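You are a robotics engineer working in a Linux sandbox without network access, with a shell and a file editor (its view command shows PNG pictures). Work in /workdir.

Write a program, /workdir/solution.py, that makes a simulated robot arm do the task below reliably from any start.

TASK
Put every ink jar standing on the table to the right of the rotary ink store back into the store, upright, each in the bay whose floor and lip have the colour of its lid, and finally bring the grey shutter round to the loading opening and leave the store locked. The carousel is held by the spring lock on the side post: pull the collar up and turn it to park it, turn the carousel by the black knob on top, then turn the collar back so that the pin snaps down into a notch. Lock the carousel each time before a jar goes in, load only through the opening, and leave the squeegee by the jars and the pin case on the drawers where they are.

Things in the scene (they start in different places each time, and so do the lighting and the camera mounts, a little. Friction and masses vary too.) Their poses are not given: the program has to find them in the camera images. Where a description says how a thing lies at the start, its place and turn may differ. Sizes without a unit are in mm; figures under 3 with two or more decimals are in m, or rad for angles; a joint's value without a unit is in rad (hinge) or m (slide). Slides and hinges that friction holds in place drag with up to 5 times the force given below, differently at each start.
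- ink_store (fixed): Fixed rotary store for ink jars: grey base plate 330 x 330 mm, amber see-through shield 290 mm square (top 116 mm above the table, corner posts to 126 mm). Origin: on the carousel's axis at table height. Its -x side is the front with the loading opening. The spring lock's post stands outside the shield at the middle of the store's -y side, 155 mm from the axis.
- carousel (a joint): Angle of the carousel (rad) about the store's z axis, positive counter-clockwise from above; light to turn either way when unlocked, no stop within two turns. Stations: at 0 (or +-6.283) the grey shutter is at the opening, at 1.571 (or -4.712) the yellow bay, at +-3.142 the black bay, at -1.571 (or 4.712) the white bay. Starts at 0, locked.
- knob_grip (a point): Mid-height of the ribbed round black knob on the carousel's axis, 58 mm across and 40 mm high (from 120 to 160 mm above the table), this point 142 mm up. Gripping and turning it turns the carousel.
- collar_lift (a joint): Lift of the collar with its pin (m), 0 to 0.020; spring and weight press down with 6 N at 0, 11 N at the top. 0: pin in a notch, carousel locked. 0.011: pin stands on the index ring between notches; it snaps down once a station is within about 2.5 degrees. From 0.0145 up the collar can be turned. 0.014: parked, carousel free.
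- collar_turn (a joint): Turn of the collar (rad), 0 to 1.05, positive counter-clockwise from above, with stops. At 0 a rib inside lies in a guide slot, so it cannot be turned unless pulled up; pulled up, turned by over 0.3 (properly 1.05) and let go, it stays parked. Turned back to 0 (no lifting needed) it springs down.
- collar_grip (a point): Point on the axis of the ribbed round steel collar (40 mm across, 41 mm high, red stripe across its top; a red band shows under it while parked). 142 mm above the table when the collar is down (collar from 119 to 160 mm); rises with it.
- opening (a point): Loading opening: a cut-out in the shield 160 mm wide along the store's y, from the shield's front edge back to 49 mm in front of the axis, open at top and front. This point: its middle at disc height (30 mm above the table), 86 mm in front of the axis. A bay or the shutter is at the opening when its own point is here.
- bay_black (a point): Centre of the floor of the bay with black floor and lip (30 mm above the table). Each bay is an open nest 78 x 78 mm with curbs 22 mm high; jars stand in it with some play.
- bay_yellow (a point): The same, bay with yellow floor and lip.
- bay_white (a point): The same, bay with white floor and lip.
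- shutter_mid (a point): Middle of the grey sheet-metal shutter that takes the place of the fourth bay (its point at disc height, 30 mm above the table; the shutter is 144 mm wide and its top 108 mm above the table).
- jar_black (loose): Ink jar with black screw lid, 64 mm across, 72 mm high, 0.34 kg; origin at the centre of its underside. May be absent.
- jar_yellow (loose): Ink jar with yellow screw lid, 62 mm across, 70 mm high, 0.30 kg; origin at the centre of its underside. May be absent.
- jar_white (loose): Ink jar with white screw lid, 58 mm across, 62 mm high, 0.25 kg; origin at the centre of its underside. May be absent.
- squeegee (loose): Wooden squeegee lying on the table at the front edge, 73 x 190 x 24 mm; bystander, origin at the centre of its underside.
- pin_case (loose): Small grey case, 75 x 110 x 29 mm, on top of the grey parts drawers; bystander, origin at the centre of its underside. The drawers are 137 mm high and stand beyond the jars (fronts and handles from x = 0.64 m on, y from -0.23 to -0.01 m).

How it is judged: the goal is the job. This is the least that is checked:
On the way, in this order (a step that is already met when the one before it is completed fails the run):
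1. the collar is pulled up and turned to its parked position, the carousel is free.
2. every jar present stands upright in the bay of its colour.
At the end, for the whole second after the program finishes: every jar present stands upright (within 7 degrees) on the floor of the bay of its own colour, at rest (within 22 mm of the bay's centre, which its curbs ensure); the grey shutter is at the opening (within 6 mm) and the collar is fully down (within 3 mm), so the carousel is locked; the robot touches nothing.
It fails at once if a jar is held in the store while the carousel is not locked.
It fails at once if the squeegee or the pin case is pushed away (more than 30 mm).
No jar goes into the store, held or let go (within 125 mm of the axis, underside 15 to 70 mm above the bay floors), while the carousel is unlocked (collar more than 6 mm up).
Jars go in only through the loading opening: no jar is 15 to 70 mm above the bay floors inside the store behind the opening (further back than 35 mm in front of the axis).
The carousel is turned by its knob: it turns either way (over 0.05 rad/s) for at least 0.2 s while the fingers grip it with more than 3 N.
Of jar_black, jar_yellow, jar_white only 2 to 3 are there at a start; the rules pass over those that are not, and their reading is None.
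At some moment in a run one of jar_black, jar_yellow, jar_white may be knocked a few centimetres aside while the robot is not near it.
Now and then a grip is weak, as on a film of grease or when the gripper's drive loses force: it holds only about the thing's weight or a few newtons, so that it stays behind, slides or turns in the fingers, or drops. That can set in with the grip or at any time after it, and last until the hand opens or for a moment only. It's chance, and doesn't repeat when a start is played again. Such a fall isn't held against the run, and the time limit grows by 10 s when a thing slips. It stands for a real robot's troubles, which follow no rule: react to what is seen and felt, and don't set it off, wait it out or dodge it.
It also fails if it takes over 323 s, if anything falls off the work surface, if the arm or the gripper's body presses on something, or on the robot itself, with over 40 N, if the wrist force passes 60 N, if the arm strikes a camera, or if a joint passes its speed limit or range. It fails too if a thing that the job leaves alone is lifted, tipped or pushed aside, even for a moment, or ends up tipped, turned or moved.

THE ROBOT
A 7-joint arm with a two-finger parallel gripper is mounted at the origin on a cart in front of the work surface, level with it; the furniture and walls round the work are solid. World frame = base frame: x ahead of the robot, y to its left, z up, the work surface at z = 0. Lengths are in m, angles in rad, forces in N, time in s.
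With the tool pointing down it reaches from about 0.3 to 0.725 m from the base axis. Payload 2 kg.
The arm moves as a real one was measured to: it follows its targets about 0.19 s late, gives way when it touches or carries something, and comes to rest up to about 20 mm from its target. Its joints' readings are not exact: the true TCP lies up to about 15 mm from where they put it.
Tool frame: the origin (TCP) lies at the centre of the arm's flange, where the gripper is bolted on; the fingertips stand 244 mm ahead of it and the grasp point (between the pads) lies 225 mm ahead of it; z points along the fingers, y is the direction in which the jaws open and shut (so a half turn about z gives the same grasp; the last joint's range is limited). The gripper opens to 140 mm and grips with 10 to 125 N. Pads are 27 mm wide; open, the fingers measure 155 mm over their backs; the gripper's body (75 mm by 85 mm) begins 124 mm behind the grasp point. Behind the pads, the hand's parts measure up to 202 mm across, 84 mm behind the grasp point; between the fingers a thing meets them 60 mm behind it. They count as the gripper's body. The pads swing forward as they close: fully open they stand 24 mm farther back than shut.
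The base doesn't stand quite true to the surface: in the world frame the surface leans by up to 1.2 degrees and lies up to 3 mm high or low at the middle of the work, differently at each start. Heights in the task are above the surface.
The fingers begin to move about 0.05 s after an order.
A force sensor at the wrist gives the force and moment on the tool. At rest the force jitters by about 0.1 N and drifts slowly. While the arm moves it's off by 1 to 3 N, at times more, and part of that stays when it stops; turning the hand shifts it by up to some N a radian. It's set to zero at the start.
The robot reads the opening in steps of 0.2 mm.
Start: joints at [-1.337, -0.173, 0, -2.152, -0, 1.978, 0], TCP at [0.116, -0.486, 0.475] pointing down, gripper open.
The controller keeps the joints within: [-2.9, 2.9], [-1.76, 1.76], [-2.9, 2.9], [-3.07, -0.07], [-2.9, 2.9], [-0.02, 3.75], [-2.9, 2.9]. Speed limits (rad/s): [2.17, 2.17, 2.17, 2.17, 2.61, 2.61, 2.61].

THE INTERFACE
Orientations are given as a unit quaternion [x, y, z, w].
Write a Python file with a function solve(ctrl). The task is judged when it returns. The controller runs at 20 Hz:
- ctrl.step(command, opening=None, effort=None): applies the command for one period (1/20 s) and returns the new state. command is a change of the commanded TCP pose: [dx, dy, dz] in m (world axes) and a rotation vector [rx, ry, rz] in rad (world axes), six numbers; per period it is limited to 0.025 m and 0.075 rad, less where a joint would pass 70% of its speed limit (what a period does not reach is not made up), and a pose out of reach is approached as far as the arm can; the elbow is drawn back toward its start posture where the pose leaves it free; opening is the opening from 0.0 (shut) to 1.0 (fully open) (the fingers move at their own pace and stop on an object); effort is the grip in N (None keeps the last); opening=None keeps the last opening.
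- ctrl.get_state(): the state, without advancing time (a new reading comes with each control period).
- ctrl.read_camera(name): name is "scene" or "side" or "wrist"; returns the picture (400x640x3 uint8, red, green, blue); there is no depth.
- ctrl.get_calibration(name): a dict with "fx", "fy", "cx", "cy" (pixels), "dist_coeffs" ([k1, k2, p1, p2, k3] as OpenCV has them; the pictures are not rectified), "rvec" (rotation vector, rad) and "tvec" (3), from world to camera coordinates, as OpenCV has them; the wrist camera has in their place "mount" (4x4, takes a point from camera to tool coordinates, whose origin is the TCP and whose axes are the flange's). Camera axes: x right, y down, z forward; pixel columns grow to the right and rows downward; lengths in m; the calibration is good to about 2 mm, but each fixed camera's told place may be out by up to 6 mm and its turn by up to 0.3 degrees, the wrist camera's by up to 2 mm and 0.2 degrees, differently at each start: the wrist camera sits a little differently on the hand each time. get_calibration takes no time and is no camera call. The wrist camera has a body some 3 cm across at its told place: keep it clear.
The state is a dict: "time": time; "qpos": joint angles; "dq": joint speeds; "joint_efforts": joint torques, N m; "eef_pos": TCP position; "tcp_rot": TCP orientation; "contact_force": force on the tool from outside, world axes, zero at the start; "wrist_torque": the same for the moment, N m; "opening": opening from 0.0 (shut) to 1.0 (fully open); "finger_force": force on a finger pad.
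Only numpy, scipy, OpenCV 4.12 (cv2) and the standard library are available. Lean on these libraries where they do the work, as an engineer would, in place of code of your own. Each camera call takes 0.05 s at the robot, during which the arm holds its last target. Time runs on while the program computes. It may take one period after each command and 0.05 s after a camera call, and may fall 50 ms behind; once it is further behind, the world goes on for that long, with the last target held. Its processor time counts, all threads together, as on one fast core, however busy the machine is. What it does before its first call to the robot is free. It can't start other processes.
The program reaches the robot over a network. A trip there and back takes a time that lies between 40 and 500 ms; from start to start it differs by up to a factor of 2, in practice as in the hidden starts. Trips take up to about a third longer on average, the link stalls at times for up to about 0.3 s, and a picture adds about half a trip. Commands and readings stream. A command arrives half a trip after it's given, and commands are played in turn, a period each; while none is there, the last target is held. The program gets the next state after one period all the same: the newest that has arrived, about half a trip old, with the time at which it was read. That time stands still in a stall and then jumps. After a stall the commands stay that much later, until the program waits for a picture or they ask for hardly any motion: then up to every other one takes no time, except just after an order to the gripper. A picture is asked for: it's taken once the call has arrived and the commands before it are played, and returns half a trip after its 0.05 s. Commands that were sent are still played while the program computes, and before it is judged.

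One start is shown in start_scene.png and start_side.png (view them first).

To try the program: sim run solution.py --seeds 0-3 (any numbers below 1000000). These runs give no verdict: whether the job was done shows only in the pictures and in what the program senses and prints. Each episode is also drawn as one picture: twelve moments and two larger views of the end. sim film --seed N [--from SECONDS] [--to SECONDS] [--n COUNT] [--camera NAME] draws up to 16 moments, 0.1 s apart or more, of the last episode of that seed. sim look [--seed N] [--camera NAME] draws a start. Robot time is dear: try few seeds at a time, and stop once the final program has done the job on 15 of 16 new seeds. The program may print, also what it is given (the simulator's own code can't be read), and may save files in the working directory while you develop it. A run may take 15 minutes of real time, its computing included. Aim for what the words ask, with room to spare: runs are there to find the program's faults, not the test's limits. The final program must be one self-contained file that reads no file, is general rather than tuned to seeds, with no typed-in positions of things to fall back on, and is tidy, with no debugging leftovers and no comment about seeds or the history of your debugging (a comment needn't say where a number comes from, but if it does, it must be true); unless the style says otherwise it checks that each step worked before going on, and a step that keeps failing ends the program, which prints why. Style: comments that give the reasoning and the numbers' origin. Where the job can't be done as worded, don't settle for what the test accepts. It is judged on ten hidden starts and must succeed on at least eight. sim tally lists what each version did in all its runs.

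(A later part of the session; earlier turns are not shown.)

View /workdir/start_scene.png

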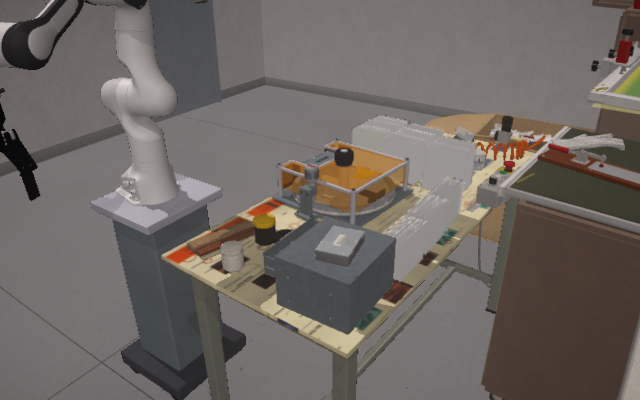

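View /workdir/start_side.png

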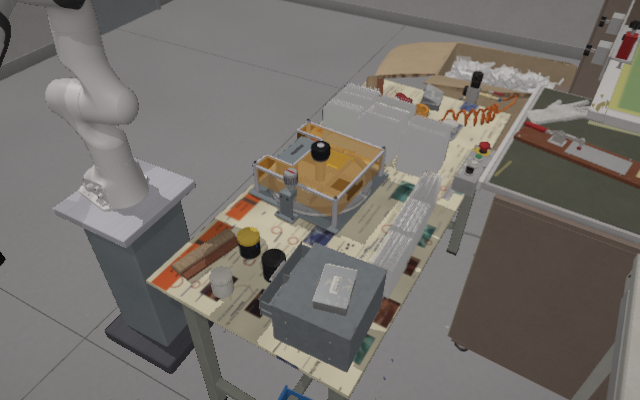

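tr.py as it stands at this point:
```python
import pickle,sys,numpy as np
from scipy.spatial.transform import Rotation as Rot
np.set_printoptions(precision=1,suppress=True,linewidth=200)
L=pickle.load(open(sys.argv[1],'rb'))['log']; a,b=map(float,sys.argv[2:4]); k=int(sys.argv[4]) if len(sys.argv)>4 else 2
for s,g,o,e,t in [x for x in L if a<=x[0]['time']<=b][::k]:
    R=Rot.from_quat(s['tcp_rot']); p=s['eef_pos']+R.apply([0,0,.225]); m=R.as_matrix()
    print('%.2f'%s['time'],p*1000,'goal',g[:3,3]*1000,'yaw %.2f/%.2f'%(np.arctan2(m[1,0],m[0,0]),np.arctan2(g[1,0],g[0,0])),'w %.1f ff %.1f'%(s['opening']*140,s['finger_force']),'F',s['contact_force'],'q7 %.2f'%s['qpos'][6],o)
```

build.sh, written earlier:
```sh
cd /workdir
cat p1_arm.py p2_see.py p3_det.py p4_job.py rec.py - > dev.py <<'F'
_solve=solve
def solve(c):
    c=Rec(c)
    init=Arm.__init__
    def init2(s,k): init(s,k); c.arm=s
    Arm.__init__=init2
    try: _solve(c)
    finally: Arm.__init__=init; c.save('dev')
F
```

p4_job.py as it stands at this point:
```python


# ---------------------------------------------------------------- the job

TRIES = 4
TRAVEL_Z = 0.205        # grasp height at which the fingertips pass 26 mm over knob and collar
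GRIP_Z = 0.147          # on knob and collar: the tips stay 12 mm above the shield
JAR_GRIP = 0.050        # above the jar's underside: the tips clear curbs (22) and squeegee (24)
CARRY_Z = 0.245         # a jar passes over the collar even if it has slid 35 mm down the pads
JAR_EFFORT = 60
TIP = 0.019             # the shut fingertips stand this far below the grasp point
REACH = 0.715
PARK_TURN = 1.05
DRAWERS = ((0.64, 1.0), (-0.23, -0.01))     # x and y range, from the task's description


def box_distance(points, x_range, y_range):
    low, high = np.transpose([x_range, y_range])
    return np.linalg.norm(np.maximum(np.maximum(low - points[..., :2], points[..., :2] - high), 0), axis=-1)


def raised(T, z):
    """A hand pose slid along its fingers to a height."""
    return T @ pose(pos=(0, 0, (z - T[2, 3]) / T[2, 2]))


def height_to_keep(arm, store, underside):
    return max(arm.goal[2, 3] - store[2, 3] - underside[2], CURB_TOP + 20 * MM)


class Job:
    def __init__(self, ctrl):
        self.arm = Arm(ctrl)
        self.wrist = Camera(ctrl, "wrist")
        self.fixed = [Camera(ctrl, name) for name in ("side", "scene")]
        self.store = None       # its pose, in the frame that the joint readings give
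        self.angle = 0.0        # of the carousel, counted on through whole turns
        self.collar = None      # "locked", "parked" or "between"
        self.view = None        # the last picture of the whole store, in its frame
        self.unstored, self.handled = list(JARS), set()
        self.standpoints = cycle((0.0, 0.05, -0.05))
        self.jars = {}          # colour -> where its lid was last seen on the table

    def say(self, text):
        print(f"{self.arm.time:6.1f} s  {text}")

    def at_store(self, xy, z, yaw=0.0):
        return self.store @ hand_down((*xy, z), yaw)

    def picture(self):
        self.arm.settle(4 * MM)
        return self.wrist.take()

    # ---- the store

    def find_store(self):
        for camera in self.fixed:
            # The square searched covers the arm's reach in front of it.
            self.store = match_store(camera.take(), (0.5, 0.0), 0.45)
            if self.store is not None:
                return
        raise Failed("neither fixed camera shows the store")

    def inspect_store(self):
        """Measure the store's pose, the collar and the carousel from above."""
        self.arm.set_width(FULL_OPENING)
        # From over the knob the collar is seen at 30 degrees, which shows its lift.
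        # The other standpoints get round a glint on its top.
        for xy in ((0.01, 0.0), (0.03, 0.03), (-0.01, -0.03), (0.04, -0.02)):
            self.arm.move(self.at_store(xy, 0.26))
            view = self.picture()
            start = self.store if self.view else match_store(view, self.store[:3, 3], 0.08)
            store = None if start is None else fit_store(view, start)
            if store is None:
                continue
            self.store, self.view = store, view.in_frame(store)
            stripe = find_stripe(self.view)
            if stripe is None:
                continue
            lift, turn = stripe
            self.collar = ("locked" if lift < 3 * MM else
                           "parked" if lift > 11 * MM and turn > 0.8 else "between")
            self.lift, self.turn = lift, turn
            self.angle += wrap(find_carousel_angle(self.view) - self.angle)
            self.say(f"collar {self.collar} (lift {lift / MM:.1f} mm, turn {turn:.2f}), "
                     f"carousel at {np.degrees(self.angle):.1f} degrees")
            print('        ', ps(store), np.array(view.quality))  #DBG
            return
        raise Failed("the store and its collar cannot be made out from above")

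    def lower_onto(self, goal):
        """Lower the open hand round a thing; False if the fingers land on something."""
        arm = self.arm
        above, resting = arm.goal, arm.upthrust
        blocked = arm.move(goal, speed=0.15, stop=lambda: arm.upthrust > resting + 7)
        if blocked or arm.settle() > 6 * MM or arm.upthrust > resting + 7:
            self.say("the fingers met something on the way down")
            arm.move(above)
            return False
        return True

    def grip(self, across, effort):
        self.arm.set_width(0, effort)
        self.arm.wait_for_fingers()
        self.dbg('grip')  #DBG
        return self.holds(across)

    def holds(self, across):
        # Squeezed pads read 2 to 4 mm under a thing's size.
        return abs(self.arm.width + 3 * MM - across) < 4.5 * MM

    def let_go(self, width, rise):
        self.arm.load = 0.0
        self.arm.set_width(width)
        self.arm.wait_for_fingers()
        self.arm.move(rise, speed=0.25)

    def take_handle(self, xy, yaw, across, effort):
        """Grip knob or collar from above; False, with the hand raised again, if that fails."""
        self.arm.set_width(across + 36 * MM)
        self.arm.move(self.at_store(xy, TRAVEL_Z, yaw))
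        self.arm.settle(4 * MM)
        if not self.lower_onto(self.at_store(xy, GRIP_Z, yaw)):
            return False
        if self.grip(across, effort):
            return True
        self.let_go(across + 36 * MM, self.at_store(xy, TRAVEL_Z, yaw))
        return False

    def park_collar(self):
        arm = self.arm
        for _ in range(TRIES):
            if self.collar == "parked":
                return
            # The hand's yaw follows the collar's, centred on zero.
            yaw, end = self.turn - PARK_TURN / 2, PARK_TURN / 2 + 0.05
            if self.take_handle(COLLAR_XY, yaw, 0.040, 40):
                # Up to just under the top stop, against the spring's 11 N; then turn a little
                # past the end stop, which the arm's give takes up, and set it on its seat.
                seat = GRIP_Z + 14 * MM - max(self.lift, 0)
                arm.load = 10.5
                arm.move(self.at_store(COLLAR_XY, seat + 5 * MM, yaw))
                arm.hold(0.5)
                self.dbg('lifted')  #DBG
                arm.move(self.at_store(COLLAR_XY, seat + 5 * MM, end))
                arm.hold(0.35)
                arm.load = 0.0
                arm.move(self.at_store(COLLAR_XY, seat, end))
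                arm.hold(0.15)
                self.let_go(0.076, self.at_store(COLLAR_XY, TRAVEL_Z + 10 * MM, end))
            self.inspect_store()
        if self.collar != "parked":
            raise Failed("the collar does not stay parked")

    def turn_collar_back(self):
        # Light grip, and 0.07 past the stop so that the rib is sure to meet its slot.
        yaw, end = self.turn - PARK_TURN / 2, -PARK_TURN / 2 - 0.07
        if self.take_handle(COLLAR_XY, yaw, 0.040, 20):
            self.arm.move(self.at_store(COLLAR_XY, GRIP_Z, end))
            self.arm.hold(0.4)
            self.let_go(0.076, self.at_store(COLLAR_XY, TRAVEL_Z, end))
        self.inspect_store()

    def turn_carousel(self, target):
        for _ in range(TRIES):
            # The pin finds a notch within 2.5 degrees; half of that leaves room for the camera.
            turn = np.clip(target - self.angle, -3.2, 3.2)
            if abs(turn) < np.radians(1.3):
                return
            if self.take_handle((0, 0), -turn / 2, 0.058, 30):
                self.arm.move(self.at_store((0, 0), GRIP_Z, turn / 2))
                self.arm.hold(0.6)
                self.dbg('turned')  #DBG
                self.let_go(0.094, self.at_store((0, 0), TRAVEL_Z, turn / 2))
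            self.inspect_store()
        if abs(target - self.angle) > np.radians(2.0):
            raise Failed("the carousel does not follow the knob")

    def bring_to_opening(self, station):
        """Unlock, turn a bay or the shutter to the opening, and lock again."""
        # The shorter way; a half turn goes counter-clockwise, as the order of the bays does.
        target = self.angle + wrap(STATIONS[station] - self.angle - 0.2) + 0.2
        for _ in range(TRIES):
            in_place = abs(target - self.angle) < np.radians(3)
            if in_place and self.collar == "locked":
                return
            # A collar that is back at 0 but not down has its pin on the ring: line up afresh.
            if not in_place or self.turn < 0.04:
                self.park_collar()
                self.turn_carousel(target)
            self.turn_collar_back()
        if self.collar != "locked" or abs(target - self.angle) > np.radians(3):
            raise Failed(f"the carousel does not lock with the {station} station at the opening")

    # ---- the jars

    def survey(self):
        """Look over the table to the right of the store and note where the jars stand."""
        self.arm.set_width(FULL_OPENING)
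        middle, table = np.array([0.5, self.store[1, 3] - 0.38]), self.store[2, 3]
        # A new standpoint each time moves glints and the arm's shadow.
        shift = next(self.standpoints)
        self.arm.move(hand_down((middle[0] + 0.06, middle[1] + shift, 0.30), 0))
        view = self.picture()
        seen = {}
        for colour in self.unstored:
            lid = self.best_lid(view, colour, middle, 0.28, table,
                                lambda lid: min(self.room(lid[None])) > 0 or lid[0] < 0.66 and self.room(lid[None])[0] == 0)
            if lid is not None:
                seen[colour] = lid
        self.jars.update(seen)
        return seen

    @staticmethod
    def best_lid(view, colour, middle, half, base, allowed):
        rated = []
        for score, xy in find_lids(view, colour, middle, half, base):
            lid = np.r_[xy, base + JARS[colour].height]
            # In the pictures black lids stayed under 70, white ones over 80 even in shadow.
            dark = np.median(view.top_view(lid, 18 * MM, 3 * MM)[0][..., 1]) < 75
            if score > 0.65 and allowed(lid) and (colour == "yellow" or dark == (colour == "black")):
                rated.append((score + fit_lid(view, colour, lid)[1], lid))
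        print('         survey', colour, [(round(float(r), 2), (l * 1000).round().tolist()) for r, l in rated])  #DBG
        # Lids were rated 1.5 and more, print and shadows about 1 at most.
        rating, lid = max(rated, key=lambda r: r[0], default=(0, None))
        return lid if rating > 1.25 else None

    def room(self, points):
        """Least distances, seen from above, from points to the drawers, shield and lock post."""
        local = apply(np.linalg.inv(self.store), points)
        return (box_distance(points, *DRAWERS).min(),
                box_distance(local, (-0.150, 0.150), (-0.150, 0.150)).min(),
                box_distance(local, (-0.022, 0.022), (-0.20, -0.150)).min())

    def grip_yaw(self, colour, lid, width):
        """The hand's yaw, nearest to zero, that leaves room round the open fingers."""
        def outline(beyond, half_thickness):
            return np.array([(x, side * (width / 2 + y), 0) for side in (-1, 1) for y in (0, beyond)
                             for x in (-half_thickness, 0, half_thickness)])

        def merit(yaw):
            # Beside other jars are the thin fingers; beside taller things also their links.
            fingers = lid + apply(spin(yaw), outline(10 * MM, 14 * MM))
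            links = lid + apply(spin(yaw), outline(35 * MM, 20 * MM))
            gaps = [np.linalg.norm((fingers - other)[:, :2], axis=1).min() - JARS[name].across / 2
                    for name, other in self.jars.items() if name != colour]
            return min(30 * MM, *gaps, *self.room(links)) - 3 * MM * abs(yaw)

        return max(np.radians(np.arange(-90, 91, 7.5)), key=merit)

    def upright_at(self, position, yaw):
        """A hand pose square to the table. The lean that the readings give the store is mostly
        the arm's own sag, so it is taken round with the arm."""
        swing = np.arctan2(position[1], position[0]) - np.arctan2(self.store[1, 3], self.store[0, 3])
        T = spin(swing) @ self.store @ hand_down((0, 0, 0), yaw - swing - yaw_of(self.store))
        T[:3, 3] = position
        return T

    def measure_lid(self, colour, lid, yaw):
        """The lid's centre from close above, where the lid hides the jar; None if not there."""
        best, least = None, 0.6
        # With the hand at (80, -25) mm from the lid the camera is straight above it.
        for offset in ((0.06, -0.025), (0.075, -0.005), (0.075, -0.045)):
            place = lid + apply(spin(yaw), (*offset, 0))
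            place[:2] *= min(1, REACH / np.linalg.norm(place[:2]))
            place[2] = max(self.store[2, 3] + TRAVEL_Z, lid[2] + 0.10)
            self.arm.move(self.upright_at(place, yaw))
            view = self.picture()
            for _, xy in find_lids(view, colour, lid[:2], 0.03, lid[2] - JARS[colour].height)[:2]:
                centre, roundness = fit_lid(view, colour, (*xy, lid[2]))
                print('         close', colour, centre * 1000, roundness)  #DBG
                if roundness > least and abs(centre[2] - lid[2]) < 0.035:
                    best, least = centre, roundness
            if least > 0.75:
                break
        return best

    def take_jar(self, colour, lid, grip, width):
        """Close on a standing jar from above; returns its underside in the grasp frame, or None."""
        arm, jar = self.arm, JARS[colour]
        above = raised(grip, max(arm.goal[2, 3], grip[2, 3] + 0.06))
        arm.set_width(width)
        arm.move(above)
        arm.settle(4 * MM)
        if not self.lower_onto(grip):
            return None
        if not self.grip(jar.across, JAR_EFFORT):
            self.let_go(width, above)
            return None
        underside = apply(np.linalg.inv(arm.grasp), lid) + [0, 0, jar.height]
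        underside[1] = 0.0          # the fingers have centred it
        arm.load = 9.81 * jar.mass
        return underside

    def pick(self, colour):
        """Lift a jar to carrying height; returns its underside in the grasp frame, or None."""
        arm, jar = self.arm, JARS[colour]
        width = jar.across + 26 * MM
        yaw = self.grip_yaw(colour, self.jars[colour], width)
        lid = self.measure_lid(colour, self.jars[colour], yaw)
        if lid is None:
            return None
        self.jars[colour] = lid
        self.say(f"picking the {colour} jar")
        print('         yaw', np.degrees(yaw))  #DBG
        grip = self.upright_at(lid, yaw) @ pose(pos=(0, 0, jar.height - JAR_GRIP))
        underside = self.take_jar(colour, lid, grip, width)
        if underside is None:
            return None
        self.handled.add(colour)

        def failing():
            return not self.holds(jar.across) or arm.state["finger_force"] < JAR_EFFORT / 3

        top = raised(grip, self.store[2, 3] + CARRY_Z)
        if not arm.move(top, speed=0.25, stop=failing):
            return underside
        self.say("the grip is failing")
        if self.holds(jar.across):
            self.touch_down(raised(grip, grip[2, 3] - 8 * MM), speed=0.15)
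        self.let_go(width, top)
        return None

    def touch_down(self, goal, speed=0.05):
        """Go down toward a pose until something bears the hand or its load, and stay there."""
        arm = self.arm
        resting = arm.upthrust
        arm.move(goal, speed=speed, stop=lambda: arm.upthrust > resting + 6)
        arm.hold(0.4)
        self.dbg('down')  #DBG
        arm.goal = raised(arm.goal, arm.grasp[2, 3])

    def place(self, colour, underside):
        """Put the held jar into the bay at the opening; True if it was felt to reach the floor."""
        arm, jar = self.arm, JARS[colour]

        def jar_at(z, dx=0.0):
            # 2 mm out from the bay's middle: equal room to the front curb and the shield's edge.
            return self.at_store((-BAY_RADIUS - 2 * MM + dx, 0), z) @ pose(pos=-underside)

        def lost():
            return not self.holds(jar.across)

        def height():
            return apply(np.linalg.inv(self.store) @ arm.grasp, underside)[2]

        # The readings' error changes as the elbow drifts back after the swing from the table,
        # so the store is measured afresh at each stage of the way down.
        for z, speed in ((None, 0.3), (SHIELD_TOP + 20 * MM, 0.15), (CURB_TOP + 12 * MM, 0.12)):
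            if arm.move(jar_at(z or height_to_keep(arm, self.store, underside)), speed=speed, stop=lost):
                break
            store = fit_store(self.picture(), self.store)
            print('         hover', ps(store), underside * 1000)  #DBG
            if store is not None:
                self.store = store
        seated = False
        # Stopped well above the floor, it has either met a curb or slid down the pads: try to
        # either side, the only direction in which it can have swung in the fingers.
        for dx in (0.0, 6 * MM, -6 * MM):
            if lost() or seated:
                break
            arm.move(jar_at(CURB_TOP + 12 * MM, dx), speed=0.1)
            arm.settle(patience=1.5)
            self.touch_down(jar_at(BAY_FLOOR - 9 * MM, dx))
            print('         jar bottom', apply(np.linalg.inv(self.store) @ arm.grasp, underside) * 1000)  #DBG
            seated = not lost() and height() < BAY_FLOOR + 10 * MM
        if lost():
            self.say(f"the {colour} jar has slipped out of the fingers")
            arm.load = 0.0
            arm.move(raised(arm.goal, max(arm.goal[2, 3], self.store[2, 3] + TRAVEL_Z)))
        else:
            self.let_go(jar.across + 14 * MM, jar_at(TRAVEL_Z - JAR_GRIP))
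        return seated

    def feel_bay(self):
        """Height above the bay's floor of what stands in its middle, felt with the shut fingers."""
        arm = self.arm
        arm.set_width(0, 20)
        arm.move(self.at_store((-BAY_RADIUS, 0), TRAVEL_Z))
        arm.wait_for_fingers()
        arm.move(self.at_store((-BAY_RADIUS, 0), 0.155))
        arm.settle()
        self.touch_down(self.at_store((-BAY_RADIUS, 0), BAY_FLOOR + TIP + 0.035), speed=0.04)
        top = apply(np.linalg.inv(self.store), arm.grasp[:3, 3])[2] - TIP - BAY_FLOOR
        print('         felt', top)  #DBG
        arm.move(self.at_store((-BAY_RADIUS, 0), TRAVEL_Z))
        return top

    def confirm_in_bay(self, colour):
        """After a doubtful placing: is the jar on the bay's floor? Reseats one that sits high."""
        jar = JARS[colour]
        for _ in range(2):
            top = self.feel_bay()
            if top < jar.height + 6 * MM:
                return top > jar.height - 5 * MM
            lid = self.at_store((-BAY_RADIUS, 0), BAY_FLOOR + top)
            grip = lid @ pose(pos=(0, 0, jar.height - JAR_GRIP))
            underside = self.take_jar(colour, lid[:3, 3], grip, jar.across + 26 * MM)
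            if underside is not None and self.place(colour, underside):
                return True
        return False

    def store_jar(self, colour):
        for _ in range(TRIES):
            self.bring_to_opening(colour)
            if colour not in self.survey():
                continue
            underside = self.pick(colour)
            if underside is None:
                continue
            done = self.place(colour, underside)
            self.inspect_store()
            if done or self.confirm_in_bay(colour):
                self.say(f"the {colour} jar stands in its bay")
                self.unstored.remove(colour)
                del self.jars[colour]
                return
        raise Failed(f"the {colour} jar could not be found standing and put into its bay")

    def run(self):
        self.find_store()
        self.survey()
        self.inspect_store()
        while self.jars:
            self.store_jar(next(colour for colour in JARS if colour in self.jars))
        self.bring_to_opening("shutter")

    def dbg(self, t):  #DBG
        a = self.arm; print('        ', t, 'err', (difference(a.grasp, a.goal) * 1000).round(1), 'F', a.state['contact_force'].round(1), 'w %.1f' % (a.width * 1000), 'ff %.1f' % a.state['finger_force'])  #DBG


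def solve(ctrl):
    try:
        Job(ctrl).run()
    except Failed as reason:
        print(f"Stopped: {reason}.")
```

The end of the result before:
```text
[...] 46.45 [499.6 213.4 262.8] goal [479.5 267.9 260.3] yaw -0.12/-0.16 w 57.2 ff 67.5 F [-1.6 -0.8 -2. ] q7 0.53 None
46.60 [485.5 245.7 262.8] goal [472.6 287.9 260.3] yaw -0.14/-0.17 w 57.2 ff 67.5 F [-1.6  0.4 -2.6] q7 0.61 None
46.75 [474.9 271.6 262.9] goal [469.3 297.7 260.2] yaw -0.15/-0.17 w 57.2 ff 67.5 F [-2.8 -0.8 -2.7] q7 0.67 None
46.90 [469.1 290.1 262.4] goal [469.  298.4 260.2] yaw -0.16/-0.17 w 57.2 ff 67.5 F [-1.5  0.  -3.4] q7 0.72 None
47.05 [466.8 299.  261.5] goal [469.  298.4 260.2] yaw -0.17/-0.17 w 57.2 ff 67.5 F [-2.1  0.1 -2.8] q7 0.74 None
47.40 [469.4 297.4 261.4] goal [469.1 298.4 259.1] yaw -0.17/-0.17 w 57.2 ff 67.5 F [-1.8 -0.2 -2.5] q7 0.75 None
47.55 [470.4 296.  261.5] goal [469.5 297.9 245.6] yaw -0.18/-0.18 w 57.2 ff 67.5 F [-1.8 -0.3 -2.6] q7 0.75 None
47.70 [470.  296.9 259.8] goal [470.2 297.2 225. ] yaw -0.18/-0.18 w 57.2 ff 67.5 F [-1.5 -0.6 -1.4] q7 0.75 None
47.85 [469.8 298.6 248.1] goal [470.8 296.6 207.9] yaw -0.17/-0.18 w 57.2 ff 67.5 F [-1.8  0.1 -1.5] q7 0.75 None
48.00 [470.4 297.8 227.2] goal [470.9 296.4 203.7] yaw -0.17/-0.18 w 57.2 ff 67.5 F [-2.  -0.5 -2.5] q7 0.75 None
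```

```bash
cd /workdir; python3 tr.py d/dev_2fd4.pkl 93 103.5 1 | awk '{for(i=1;i<=NF;i++) if($i=="ff" && $(i+1)<50 && $(i+1)>0) print}'; cat > p4_job.py <<'E'


# ---------------------------------------------------------------- the job

TRIES = 4
REACH = 0.715           # a little inside the arm's reach with the tool pointing down
TIP = 0.019             # the shut fingertips stand this far below the grasp point
# Heights of the grasp point above the table.
TRAVEL_Z = 0.205        # the fingertips pass 26 mm over knob and collar
GRIP_Z = 0.147          # on knob and collar the tips stay 12 mm above the shield
CARRY_Z = 0.245         # a jar passes over the collar even if it has slid 35 mm down the pads
JAR_GRIP = 0.050        # above a jar's underside: the tips clear curbs (22 mm) and squeegee (24 mm)
JAR_EFFORT = 60
PARK_TURN = 1.05
DRAWERS = ((0.64, 1.0), (-0.23, -0.01))     # x and y range, from the task's description


def box_distance(points, x_range, y_range):
    """Least distance, seen from above, from some points to a rectangle."""
    low, high = np.transpose([x_range, y_range])
    xy = np.atleast_2d(points)[:, :2]
    return np.linalg.norm(xy - np.clip(xy, low, high), axis=1).min()


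def raised(T, z):
    """A hand pose slid along its fingers to a height."""
    return T @ pose(pos=(0, 0, (z - T[2, 3]) / T[2, 2]))


class Job:
    def __init__(self, ctrl):
        self.arm = Arm(ctrl)
        self.wrist = Camera(ctrl, "wrist")
        self.fixed = [Camera(ctrl, name) for name in ("side", "scene")]
        self.store = None           # its pose, in the frame that the joint readings give
        self.view = None            # the last picture of the whole store
        self.angle = 0.0            # of the carousel, counted on through whole turns
        self.lift = self.turn = 0.0     # of the collar
        self.unstored = list(JARS)
        self.jars = {}              # colour -> where the lid of an unstored jar was last seen
        self.standpoints = cycle((0.0, 0.05, -0.05))

    def say(self, text):
        print(f"{self.arm.time:6.1f} s  {text}")

    def at_store(self, xy, z, yaw=0.0):
        return self.store @ hand_down((*xy, z), yaw)

    def in_store_frame(self, points):
        return apply(np.linalg.inv(self.store), points)

    def picture(self):
        self.arm.settle(4 * MM)
        return self.wrist.take()

    # ---- gripping

    def lower_onto(self, goal):
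        """Lower the open hand round a thing; False, and back up, if the fingers land on something."""
        arm = self.arm
        above, limit = arm.goal, arm.upthrust + 7
        blocked = arm.move(goal, speed=0.15, stop=lambda: arm.upthrust > limit)
        if blocked or arm.settle() > 6 * MM or arm.upthrust > limit:
            self.say("the fingers met something on the way down")
            arm.move(above)
            return False
        return True

    def touch_down(self, goal, speed=0.05):
        """Go down toward a pose until something bears the hand or its load, and stay there."""
        arm = self.arm
        limit = arm.upthrust + 6
        arm.move(goal, speed=speed, stop=lambda: arm.upthrust > limit)
        arm.hold(0.4)
        self.dbg('down')  #DBG
        arm.goal = raised(arm.goal, arm.grasp[2, 3])

    def holds(self, across):
        # Squeezed pads read 2 to 4 mm under a thing's size.
        return abs(self.arm.width + 3 * MM - across) < 4.5 * MM

    def holds_firmly(self, across, effort):
        # In a weak grip the finger force was seen to fall to about half of the order.
        return self.holds(across) and self.arm.state["finger_force"] > 0.7 * effort

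    def take(self, grip, above, across, width, effort):
        """From a pose above it, grip a thing; False, with the hand up again, if that fails."""
        arm = self.arm
        arm.set_width(width)
        arm.move(above)
        arm.settle(4 * MM)
        if not self.lower_onto(grip):
            return False
        arm.set_width(0, effort)
        arm.wait_for_fingers()
        self.dbg('grip')  #DBG
        if self.holds_firmly(across, effort):
            return True
        self.say("the grip is not firm")
        self.let_go(width, above)
        return False

    def let_go(self, width, rise):
        self.arm.load = 0.0
        self.arm.set_width(width)
        self.arm.wait_for_fingers()
        self.arm.move(rise, speed=0.25)

    # ---- the store

    @property
    def locked(self):
        return self.lift < 3 * MM

    @property
    def parked(self):
        return self.lift > 11 * MM and self.turn > 0.8

    def find_store(self):
        for camera in self.fixed:
            # The square searched covers the arm's reach in front of it.
            self.store = match_store(camera.take(), (0.5, 0.0), 0.45)
            if self.store is not None:
                return
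        raise Failed("neither fixed camera shows the store")

    def inspect_store(self):
        """Measure the store's pose, the collar and the carousel from above."""
        self.arm.set_width(FULL_OPENING)
        # From over the knob the collar is seen at 30 degrees, which shows its lift.
        # The other standpoints get round a glint on its top.
        for xy in ((0.01, 0.0), (0.03, 0.03), (-0.01, -0.03), (0.04, -0.02)):
            self.arm.move(self.at_store(xy, 0.26))
            view = self.picture()
            start = self.store if self.view else match_store(view, self.store[:3, 3], 0.08)
            store = None if start is None else fit_store(view, start)
            if store is None:
                continue
            self.store, self.view = store, view
            stripe = find_stripe(view.in_frame(store))
            if stripe is None:
                continue
            self.lift, self.turn = stripe
            self.angle += wrap(find_carousel_angle(view.in_frame(store)) - self.angle)
            self.say(f"collar up {self.lift / MM:.0f} mm and turned {self.turn:.2f}, "
                     f"carousel at {np.degrees(self.angle):.1f} degrees")
            return
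        raise Failed("the store and its collar cannot be made out from above")

    def take_handle(self, xy, yaw, across, effort):
        return self.take(self.at_store(xy, GRIP_Z, yaw), self.at_store(xy, TRAVEL_Z, yaw),
                         across, across + 36 * MM, effort)

    def park_collar(self):
        arm = self.arm
        for _ in range(TRIES):
            if self.parked:
                return
            # The hand's yaw follows the collar's, centred on zero.
            yaw, end = self.turn - PARK_TURN / 2, PARK_TURN / 2 + 0.05
            if self.take_handle(COLLAR_XY, yaw, 0.040, 40):
                # Up to just under the top stop, against the spring's 11 N; then turn a little
                # past the end stop, which the arm's give takes up, and set it on its seat.
                seat = GRIP_Z + 14 * MM - max(self.lift, 0)
                arm.load = 10.5
                arm.move(self.at_store(COLLAR_XY, seat + 5 * MM, yaw))
                arm.hold(0.5)
                arm.move(self.at_store(COLLAR_XY, seat + 5 * MM, end))
                arm.hold(0.35)
                arm.load = 0.0
                arm.move(self.at_store(COLLAR_XY, seat, end))
                arm.hold(0.15)
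                self.let_go(0.076, self.at_store(COLLAR_XY, TRAVEL_Z + 10 * MM, end))
            self.inspect_store()
        if not self.parked:
            raise Failed("the collar does not stay parked")

    def turn_collar_back(self):
        # A light grip, and 0.07 past the stop so that the rib is sure to meet its slot.
        yaw, end = self.turn - PARK_TURN / 2, -PARK_TURN / 2 - 0.07
        if self.take_handle(COLLAR_XY, yaw, 0.040, 20):
            self.arm.move(self.at_store(COLLAR_XY, GRIP_Z, end))
            self.arm.hold(0.4)
            self.let_go(0.076, self.at_store(COLLAR_XY, TRAVEL_Z, end))
        self.inspect_store()

    def turn_carousel(self, target):
        for _ in range(TRIES):
            # The pin finds a notch within 2.5 degrees; half of that leaves room for the camera.
            turn = np.clip(target - self.angle, -3.2, 3.2)
            if abs(turn) < np.radians(1.3):
                return
            if self.take_handle((0, 0), -turn / 2, 0.058, 30):
                self.arm.move(self.at_store((0, 0), GRIP_Z, turn / 2))
                self.arm.hold(0.6)
                self.let_go(0.094, self.at_store((0, 0), TRAVEL_Z, turn / 2))
                # A picture cannot count whole turns. However much the knob slipped, it is
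                # within a quarter turn of half way.
                self.angle += turn / 2
            self.inspect_store()
        if abs(target - self.angle) > np.radians(2.0):
            raise Failed("the carousel does not follow the knob")

    def bring_to_opening(self, station):
        """Unlock, turn a bay or the shutter to the opening, and lock again."""
        # The shorter way; a half turn goes counter-clockwise, as the order of the bays does.
        target = self.angle + wrap(STATIONS[station] - self.angle - 0.2) + 0.2

        def in_place():
            return abs(target - self.angle) < np.radians(3)

        for _ in range(TRIES):
            if in_place() and self.locked:
                return
            # A collar that is back at 0 but not down has its pin on the ring: line up afresh.
            if not in_place() or self.turn < 0.04:
                self.park_collar()
                self.turn_carousel(target)
            self.turn_collar_back()
        if not (in_place() and self.locked):
            raise Failed(f"the carousel does not lock with the {station} station at the opening")

    # ---- finding jars

    def survey(self):
        """Look over the table to the right of the store; returns the colours seen standing there."""
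        self.arm.set_width(FULL_OPENING)
        # The camera stands over the middle of the arm's reach, half a store's width beside the
        # store; a new standpoint each time moves glints and the arm's shadow.
        middle = np.array([0.5, self.store[1, 3] - 0.38])
        self.arm.move(hand_down((middle[0] + 0.06, middle[1] + next(self.standpoints), 0.30), 0))
        view = self.picture()

        def on_free_table(lid):
            # A jar that leans on the drawers' front is read up to 20 mm beyond their nominal edge.
            return (box_distance(lid - [20 * MM, 0, 0], *DRAWERS) > 0
                    and box_distance(self.in_store_frame(lid), (-0.17, 0.17), (-0.17, 0.17)) > 0)

        return [colour for colour in self.unstored
                if self.spot(view, colour, middle, 0.28, self.store[2, 3], on_free_table)]

    def spot(self, view, colour, middle, half, base, allowed):
        """Note the place of a jar that stands at height base in a picture; False if none does."""
        rated = []
        for score, xy in find_lids(view, colour, middle, half, base):
            lid = np.r_[xy, base + JARS[colour].height]
            # In the pictures black lids stayed under 70, white ones over 80 even in shadow.
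            dark = np.median(view.top_view(lid, 18 * MM, 3 * MM)[0][..., 1]) < 75
            if score > 0.6 and allowed(lid) and (colour == "yellow" or dark == (colour == "black")):
                rated.append((score + fit_lid(view, colour, lid)[1], lid))
        print('         survey', colour, [(round(float(r), 2), (l * 1000).round().tolist()) for r, l in rated])  #DBG
        # Print and shadows were rated up to 1.1, and so at times was a lid seen from the side:
        # in doubt, go and look from straight above.
        for rating, lid in sorted(rated, key=lambda r: -r[0])[:2]:
            if rating < 1.35:
                lid = self.measure_lid(colour, lid, 0.0) if rating > 0.85 else None
            if lid is not None:
                self.jars[colour] = lid
                return True
        return False

    def measure_lid(self, colour, lid, yaw):
        """The lid's centre from close above, where the lid hides the jar; None if it is not there."""
        best, least = None, 0.62
        # With the hand at (80, -25) mm from the lid the camera is straight above it.
        for offset in ((0.06, -0.025), (0.075, 0.0)):
            place = lid + apply(spin(yaw), (*offset, 0))
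            place[:2] *= min(1, REACH / np.linalg.norm(place[:2]))
            place[2] = max(self.store[2, 3] + TRAVEL_Z, lid[2] + 0.10)
            self.arm.move(self.upright_at(place, yaw))
            view = self.picture()
            for _, xy in find_lids(view, colour, lid[:2], 0.036, lid[2] - JARS[colour].height)[:2]:
                centre, roundness = fit_lid(view, colour, (*xy, lid[2]))
                print('         close', colour, centre * 1000, roundness)  #DBG
                if roundness > least and abs(centre[2] - lid[2]) < 0.035:
                    best, least = centre, roundness
            if least > 0.75:
                break
        return best

    # ---- moving jars

    def upright_at(self, position, yaw):
        """A hand pose square to the table. The lean that the readings give the store is largely
        the arm's own error, so it is taken round with the arm."""
        swing = np.arctan2(position[1], position[0]) - np.arctan2(self.store[1, 3], self.store[0, 3])
        T = spin(swing) @ self.store @ hand_down((0, 0, 0), yaw - swing - yaw_of(self.store))
        T[:3, 3] = position
        return T

    def grip_yaw(self, colour, width):
        """The hand's yaw, near zero if it can be, that leaves room round the open fingers."""
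        lid = self.jars[colour]
        on_shield = self.in_store_frame(lid)[2] > KNOB_TOP

        def outline(yaw, beyond, half_thickness):
            return lid + apply(spin(yaw), [(x, side * (width / 2 + y), 0) for side in (-1, 1)
                                           for x in (-half_thickness, 0, half_thickness)
                                           for y in (0, beyond)])

        def merit(yaw):
            # Beside other jars come only the thin fingers; beside taller things also their links.
            fingers, links = outline(yaw, 10 * MM, 14 * MM), outline(yaw, 35 * MM, 20 * MM)
            local = self.in_store_frame(links)
            gaps = [np.linalg.norm((fingers - other)[:, :2], axis=1).min() - JARS[name].across / 2
                    for name, other in self.jars.items() if name != colour]
            gaps.append(box_distance(links, *DRAWERS))
            gaps.append(box_distance(local, (-0.022, 0.022), (-0.20, -0.135)))     # the lock
            half = 0.029 if on_shield else 0.150                                   # knob or shield
            gaps.append(box_distance(local, (-half, half), (-half, half)))
            return min(30 * MM, *gaps) - 3 * MM * abs(yaw)

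        return max(np.radians(np.arange(-90, 91, 7.5)), key=merit)

    def take_jar(self, colour, over_lid):
        """Grip a standing jar, given the hand's pose at its lid.

        Returns its underside in the grasp frame, or None."""
        arm, jar = self.arm, JARS[colour]
        grip = over_lid @ pose(pos=(0, 0, jar.height - JAR_GRIP))
        above = raised(grip, max(arm.goal[2, 3], grip[2, 3] + 0.07))
        if not self.take(grip, above, jar.across, jar.across + 26 * MM, JAR_EFFORT):
            return None
        underside = apply(np.linalg.inv(arm.grasp), over_lid[:3, 3]) + [0, 0, jar.height]
        underside[1] = 0.0          # the fingers have centred it
        arm.load = 9.81 * jar.mass
        return underside

    def pick(self, colour):
        """Lift a jar to carrying height; returns its underside in the grasp frame, or None."""
        arm, jar = self.arm, JARS[colour]
        width = jar.across + 26 * MM
        yaw = self.grip_yaw(colour, width)
        lid = self.measure_lid(colour, self.jars[colour], yaw)
        if lid is None:
            return None
        self.jars[colour] = lid
        self.say(f"picking the {colour} jar")
        underside = self.take_jar(colour, self.upright_at(lid, yaw))
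        if underside is None:
            return None
        grip, top = arm.goal, raised(arm.goal, self.store[2, 3] + CARRY_Z)
        if not arm.move(top, speed=0.25, stop=lambda: not self.holds_firmly(jar.across, JAR_EFFORT)):
            return underside
        # Straight below is the place where it stood: put it back there, if it is still held.
        self.say("the grip is failing")
        if self.holds(jar.across):
            arm.move(raised(grip, min(arm.goal[2, 3], grip[2, 3] + 35 * MM)),
                     stop=lambda: not self.holds(jar.across))
        if self.holds(jar.across):
            self.touch_down(raised(grip, grip[2, 3] - 8 * MM), speed=0.08)
        self.let_go(width, raised(grip, top[2, 3]))
        return None

    def place(self, colour, underside):
        """Put the held jar into the bay at the opening; True if it was felt to reach the floor."""
        arm, jar = self.arm, JARS[colour]

        def jar_at(z, dx=0.0):
            # 2 mm out from the bay's middle: equal room to the front curb and the shield's edge.
            return self.at_store((-BAY_RADIUS - 2 * MM + dx, 0), z) @ pose(pos=-underside)

        def lost():
            return not self.holds(jar.across)

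        def height():
            return self.in_store_frame(apply(arm.grasp, underside))[2]

        arm.move(raised(jar_at(0), arm.goal[2, 3]), stop=lost)
        # The readings' error changes as the elbow drifts back after the swing from the table,
        # so the store is measured afresh above the shield and above the curbs.
        for z in (SHIELD_TOP + 35 * MM, CURB_TOP + 12 * MM):
            if lost() or arm.move(jar_at(z), speed=0.13, stop=lost):
                break
            store = fit_store(self.picture(), self.store)
            if store is not None:
                self.store = store
        # If it stops well above the floor it has met a curb or slid down the pads: try to the
        # back and front, the only way in which it can have swung in the fingers.
        seated = False
        for dx in (0.0, 6 * MM, -6 * MM):
            if seated or lost():
                break
            arm.move(jar_at(CURB_TOP + 12 * MM, dx), speed=0.1)
            arm.settle(patience=1.5)
            self.touch_down(jar_at(BAY_FLOOR - 9 * MM, dx))
            print('         jar bottom', self.in_store_frame(apply(arm.grasp, underside)) * 1000)  #DBG
            seated = not lost() and height() < BAY_FLOOR + 10 * MM
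        if lost():
            self.say(f"the {colour} jar has slipped out of the fingers")
        self.let_go(jar.across + 14 * MM, raised(arm.goal, max(arm.goal[2, 3], self.store[2, 3] + TRAVEL_Z)))
        return seated

    def feel_bay(self):
        """Height above the bay's floor of what stands in its middle, felt with the shut fingers."""
        arm, xy = self.arm, (-BAY_RADIUS, 0)
        arm.set_width(0, 20)
        arm.move(self.at_store(xy, TRAVEL_Z))
        arm.wait_for_fingers()
        arm.move(self.at_store(xy, 0.155))
        arm.settle()
        self.touch_down(self.at_store(xy, BAY_FLOOR + TIP + 0.04), speed=0.04)
        top = self.in_store_frame(arm.grasp[:3, 3])[2] - TIP - BAY_FLOOR
        print('         felt', top)  #DBG
        arm.move(self.at_store(xy, TRAVEL_Z))
        return top

    def confirm_in_bay(self, colour):
        """After a doubtful placing: does the jar stand on the bay's floor? Reseats a high one."""
        jar = JARS[colour]
        for _ in range(2):
            top = self.feel_bay()
            if top < jar.height + 6 * MM:
                return top > jar.height - 5 * MM
            underside = self.take_jar(colour, self.at_store((-BAY_RADIUS, 0), BAY_FLOOR + top))
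            if underside is not None and self.place(colour, underside):
                return True
        return False

    def spot_on_shield(self, colour):
        def on_shield(lid):
            x, y, _ = self.in_store_frame(lid)
            return max(abs(x), abs(y)) < 0.15 and np.hypot(x, y) > 0.05 and (x > -0.05 or abs(y) > 0.075)

        return self.spot(self.view, colour, self.store[:2, 3], 0.2, self.store[2, 3] + SHIELD_TOP, on_shield)

    def store_jar(self, colour):
        on_shield = False
        for _ in range(TRIES + 1):
            self.bring_to_opening(colour)
            if not on_shield and colour not in self.survey():
                continue
            underside = self.pick(colour)
            if underside is None and not on_shield:
                continue
            seated = underside is not None and self.place(colour, underside)
            self.inspect_store()
            on_shield = not seated and self.spot_on_shield(colour)
            if seated or not on_shield and self.confirm_in_bay(colour):
                self.say(f"the {colour} jar stands in its bay")
                self.unstored.remove(colour)
                del self.jars[colour]
                return
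        raise Failed(f"the {colour} jar could not be found standing and put into its bay")

    def run(self):
        self.find_store()
        self.inspect_store()
        # At least two jars are there; every later survey looks for the third one again.
        for _ in range(TRIES):
            self.survey()
            if len(self.jars) >= 2:
                break
        else:
            raise Failed("fewer than two jars can be seen on the table")
        self.inspect_store()
        while self.jars:
            self.store_jar(next(colour for colour in JARS if colour in self.jars))
        self.bring_to_opening("shutter")
        self.say("the jars are stored, the shutter is at the opening and the store is locked")

    def dbg(self, t):  #DBG
        a = self.arm; print('        ', t, 'err', (difference(a.grasp, a.goal) * 1000).round(1), 'F', a.state['contact_force'].round(1), 'w %.1f' % (a.width * 1000), 'ff %.1f' % a.state['finger_force'])  #DBG


def solve(ctrl):
    try:
        Job(ctrl).run()
    except Failed as reason:
        print(f"Stopped: {reason}.")
E
sed -i '/view.quality = /d;/view.stripe = /d' p2_see.py; sed -i '/view.sc = /d' p3_det.py
cat > show.sh <<'E'
grep -v "grip err\|collar up\|drawn\|printed" o.txt
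E
mv d/dev* old; sh build.sh
cat dev.py - > inj.py <<'E'
# development only: let the jar go at chosen moments to see where it ends up
_place=Job.place; _plan=iter(PLAN)
def place(s,colour,u):
    when=next(_plan,None); a=s.arm; t0=a.time; st=a.step; done=[when is None]
    def step(**k):
        if not done[0] and a.time>t0+when[0]:
            done[0]=True; print('INJECT',when,s.in_store_frame(a.grasp[:3,3])*1000)
            st(opening=(a.width+.005)/.14); [st() for _ in range(when[1])]; st(opening=0.0)
        st(**k)
    a.step=step
    try: return _place(s,colour,u)
    finally: del a.step
Job.place=place
E
sed 's/PLAN/[(0.0,6),(3.2,6),None,(4.5,1)]/' inj.py > inj1.py; sed 's/PLAN/[(3.0,6),(1.45,6),None,(0.5,6)]/' inj.py > inj2.py
(sim run inj1.py --seeds 22; sim run inj2.py --seeds 13) > o.txt; sh show.sh
```

```text
94.12 [545.1  45.3  73. ] goal [543.1  46.7 126.5] yaw -1.18/-1.18 w 61.1 ff 23.9 F [-1.1  0.  -3.6] q7 1.29 None
seed 22: ran (101.74 s, 0.94 s of it while the program computed)
  peaks (forces smoothed over 0.04 s; joint_speed as a share of its limit): {'wrist_N': 14.15, 'joint_speed': 0.59}
             survey yellow [(1.85, [450.0, -163.0, 79.0])]
             survey black [(1.0, [668.0, -349.0, 81.0]), (0.92, [564.0, 37.0, 81.0])]
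             survey white [(1.6, [570.0, -83.0, 71.0]), (0.98, [416.0, -205.0, 71.0])]
             survey yellow [(1.97, [450.0, -164.0, 79.0])]
             survey black []
             survey white [(1.22, [570.0, -86.0, 71.0]), (0.89, [414.0, -202.0, 71.0]), (0.91, [472.0, -40.0, 71.0])]
             close white [574.241 -80.398  72.105] 0.9444444444444444
             close yellow [ 450.67 -162.94   82.69] 1.0
      49.7 s  picking the yellow jar
    INJECT (0.0, 6) [ -75.014 -421.816  225.345]
      55.8 s  the yellow jar has slipped out of the fingers
             survey yellow [(1.12, [593.0, 311.0, 195.0]), (1.01, [699.0, 291.0, 195.0])]
             close yellow [607.593 322.742 176.801] 0.2916666666666667
             close yellow [606.885 324.416 202.578] 0.3194444444444444
             close yellow [719.052 305.341 166.06 ] 0.2361111111111111
             close yellow [711.023 316.399 182.444] 0.25
             down err [-0.4 -0.9  1.6 -0.5  1.3  2.5] F [ 0.5 -0.3  0.5] w 0.0 ff 0.0
             felt 0.041572870373175655
             survey yellow []
             survey black [(1.16, [542.0, -197.0, 81.0]), (1.09, [564.0, 27.0, 81.0]), (0.89, [672.0, -397.0, 81.0])]
             close black [ 547.77  -193.955   42.08 ] 0.2361111111111111
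             close black [ 548.312 -195.081   31.239] 0.2638888888888889
             survey white [(1.87, [572.0, -85.0, 71.0]), (0.95, [458.0, -111.0, 71.0]), (0.92, [474.0, -51.0, 71.0])]
             survey yellow []
             survey black [(1.12, [544.0, -189.0, 81.0]), (0.94, [564.0, 35.0, 81.0])]
             close black [ 546.186 -188.863   74.437] 0.2222222222222222
             close black [ 548.827 -194.862   32.849] 0.2777777777777778
             survey white [(1.57, [568.0, -85.0, 71.0])]
             survey yellow []
             survey black [(1.14, [542.0, -185.0, 81.0])]
             close black [ 547.421 -190.958   54.789] 0.3194444444444444
             close black [ 549.208 -195.083   31.709] 0.2638888888888889
             survey white [(1.7, [570.0, -83.0, 71.0])]
             survey yellow []
             survey black [(1.18, [542.0, -195.0, 81.0]), (1.12, [564.0, 27.0, 81.0]), (0.85, [666.0, -397.0, 81.0])]
             close black [ 549.31  -194.323   33.085] 0.3333333333333333
             close black [ 547.764 -192.124   48.342] 0.2777777777777778
             survey white [(1.9, [572.0, -85.0, 71.0]), (0.89, [456.0, -117.0, 71.0]), (0.91, [472.0, -51.0, 71.0])]
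    Stopped: the yellow jar could not be found standing and put into its bay.
    saved d/dev_ee48.pkl
1 run
seed 13: ran (188.79 s, 1.26 s of it while the program computed)
  peaks (forces smoothed over 0.04 s; joint_speed as a share of its limit): {'wrist_N': 16.63, 'joint_speed': 0.7}
             survey yellow [(1.81, [482.0, -49.0, 83.0])]
             survey black [(1.61, [444.0, -195.0, 85.0])]
             survey white [(1.71, [564.0, -125.0, 75.0])]
             survey yellow [(2.0, [482.0, -48.0, 84.0])]
             survey black [(1.58, [442.0, -192.0, 86.0])]
             survey white [(1.72, [564.0, -124.0, 76.0])]
             close yellow [483.177 -44.046  80.151] 1.0
      43.1 s  picking the yellow jar
    INJECT (3.0, 6) [-87.043  -0.751 194.868]
      52.1 s  the yellow jar has slipped out of the fingers
             survey yellow []
             down err [ 0.8 -0.3 15.5  3.2 -6.5  4. ] F [-1.9 -1.7  9.7] w 0.0 ff 4.7
             felt 0.06656909434499973
      60.5 s  the yellow jar stands in its bay
             survey black [(1.68, [454.0, -139.0, 86.0])]
             survey white [(1.72, [564.0, -127.0, 76.0])]
             close black [ 453.098 -134.186   83.759] 0.9305555555555556
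      94.4 s  picking the black jar
    INJECT (1.45, 6) [-77.697 -70.752 250.824]
     102.0 s  the black jar has slipped out of the fingers
             survey black []
             down err [ 1.4 -0.  19.4  3.  -8.2  1.7] F [-1.8 -2.1 12. ] w 0.0 ff 5.9
             felt 0.06896734330372488
     110.4 s  the black jar stands in its bay
             survey white [(1.67, [562.0, -128.0, 76.0])]
             close white [ 567.381 -120.604   73.877] 0.8611111111111112
     142.8 s  picking the white jar
             down err [ 0.7 -0.7  9.8  1.  -5.2  1.4] F [-0.1 -1.5  2.6] w 53.1 ff 63.0
             jar bottom [-86.83   -0.347  30.806]
     157.6 s  the white jar stands in its bay
     187.0 s  the jars are stored, the shutter is at the opening and the store is locked
    saved d/dev_eda4.pkl
1 run
```

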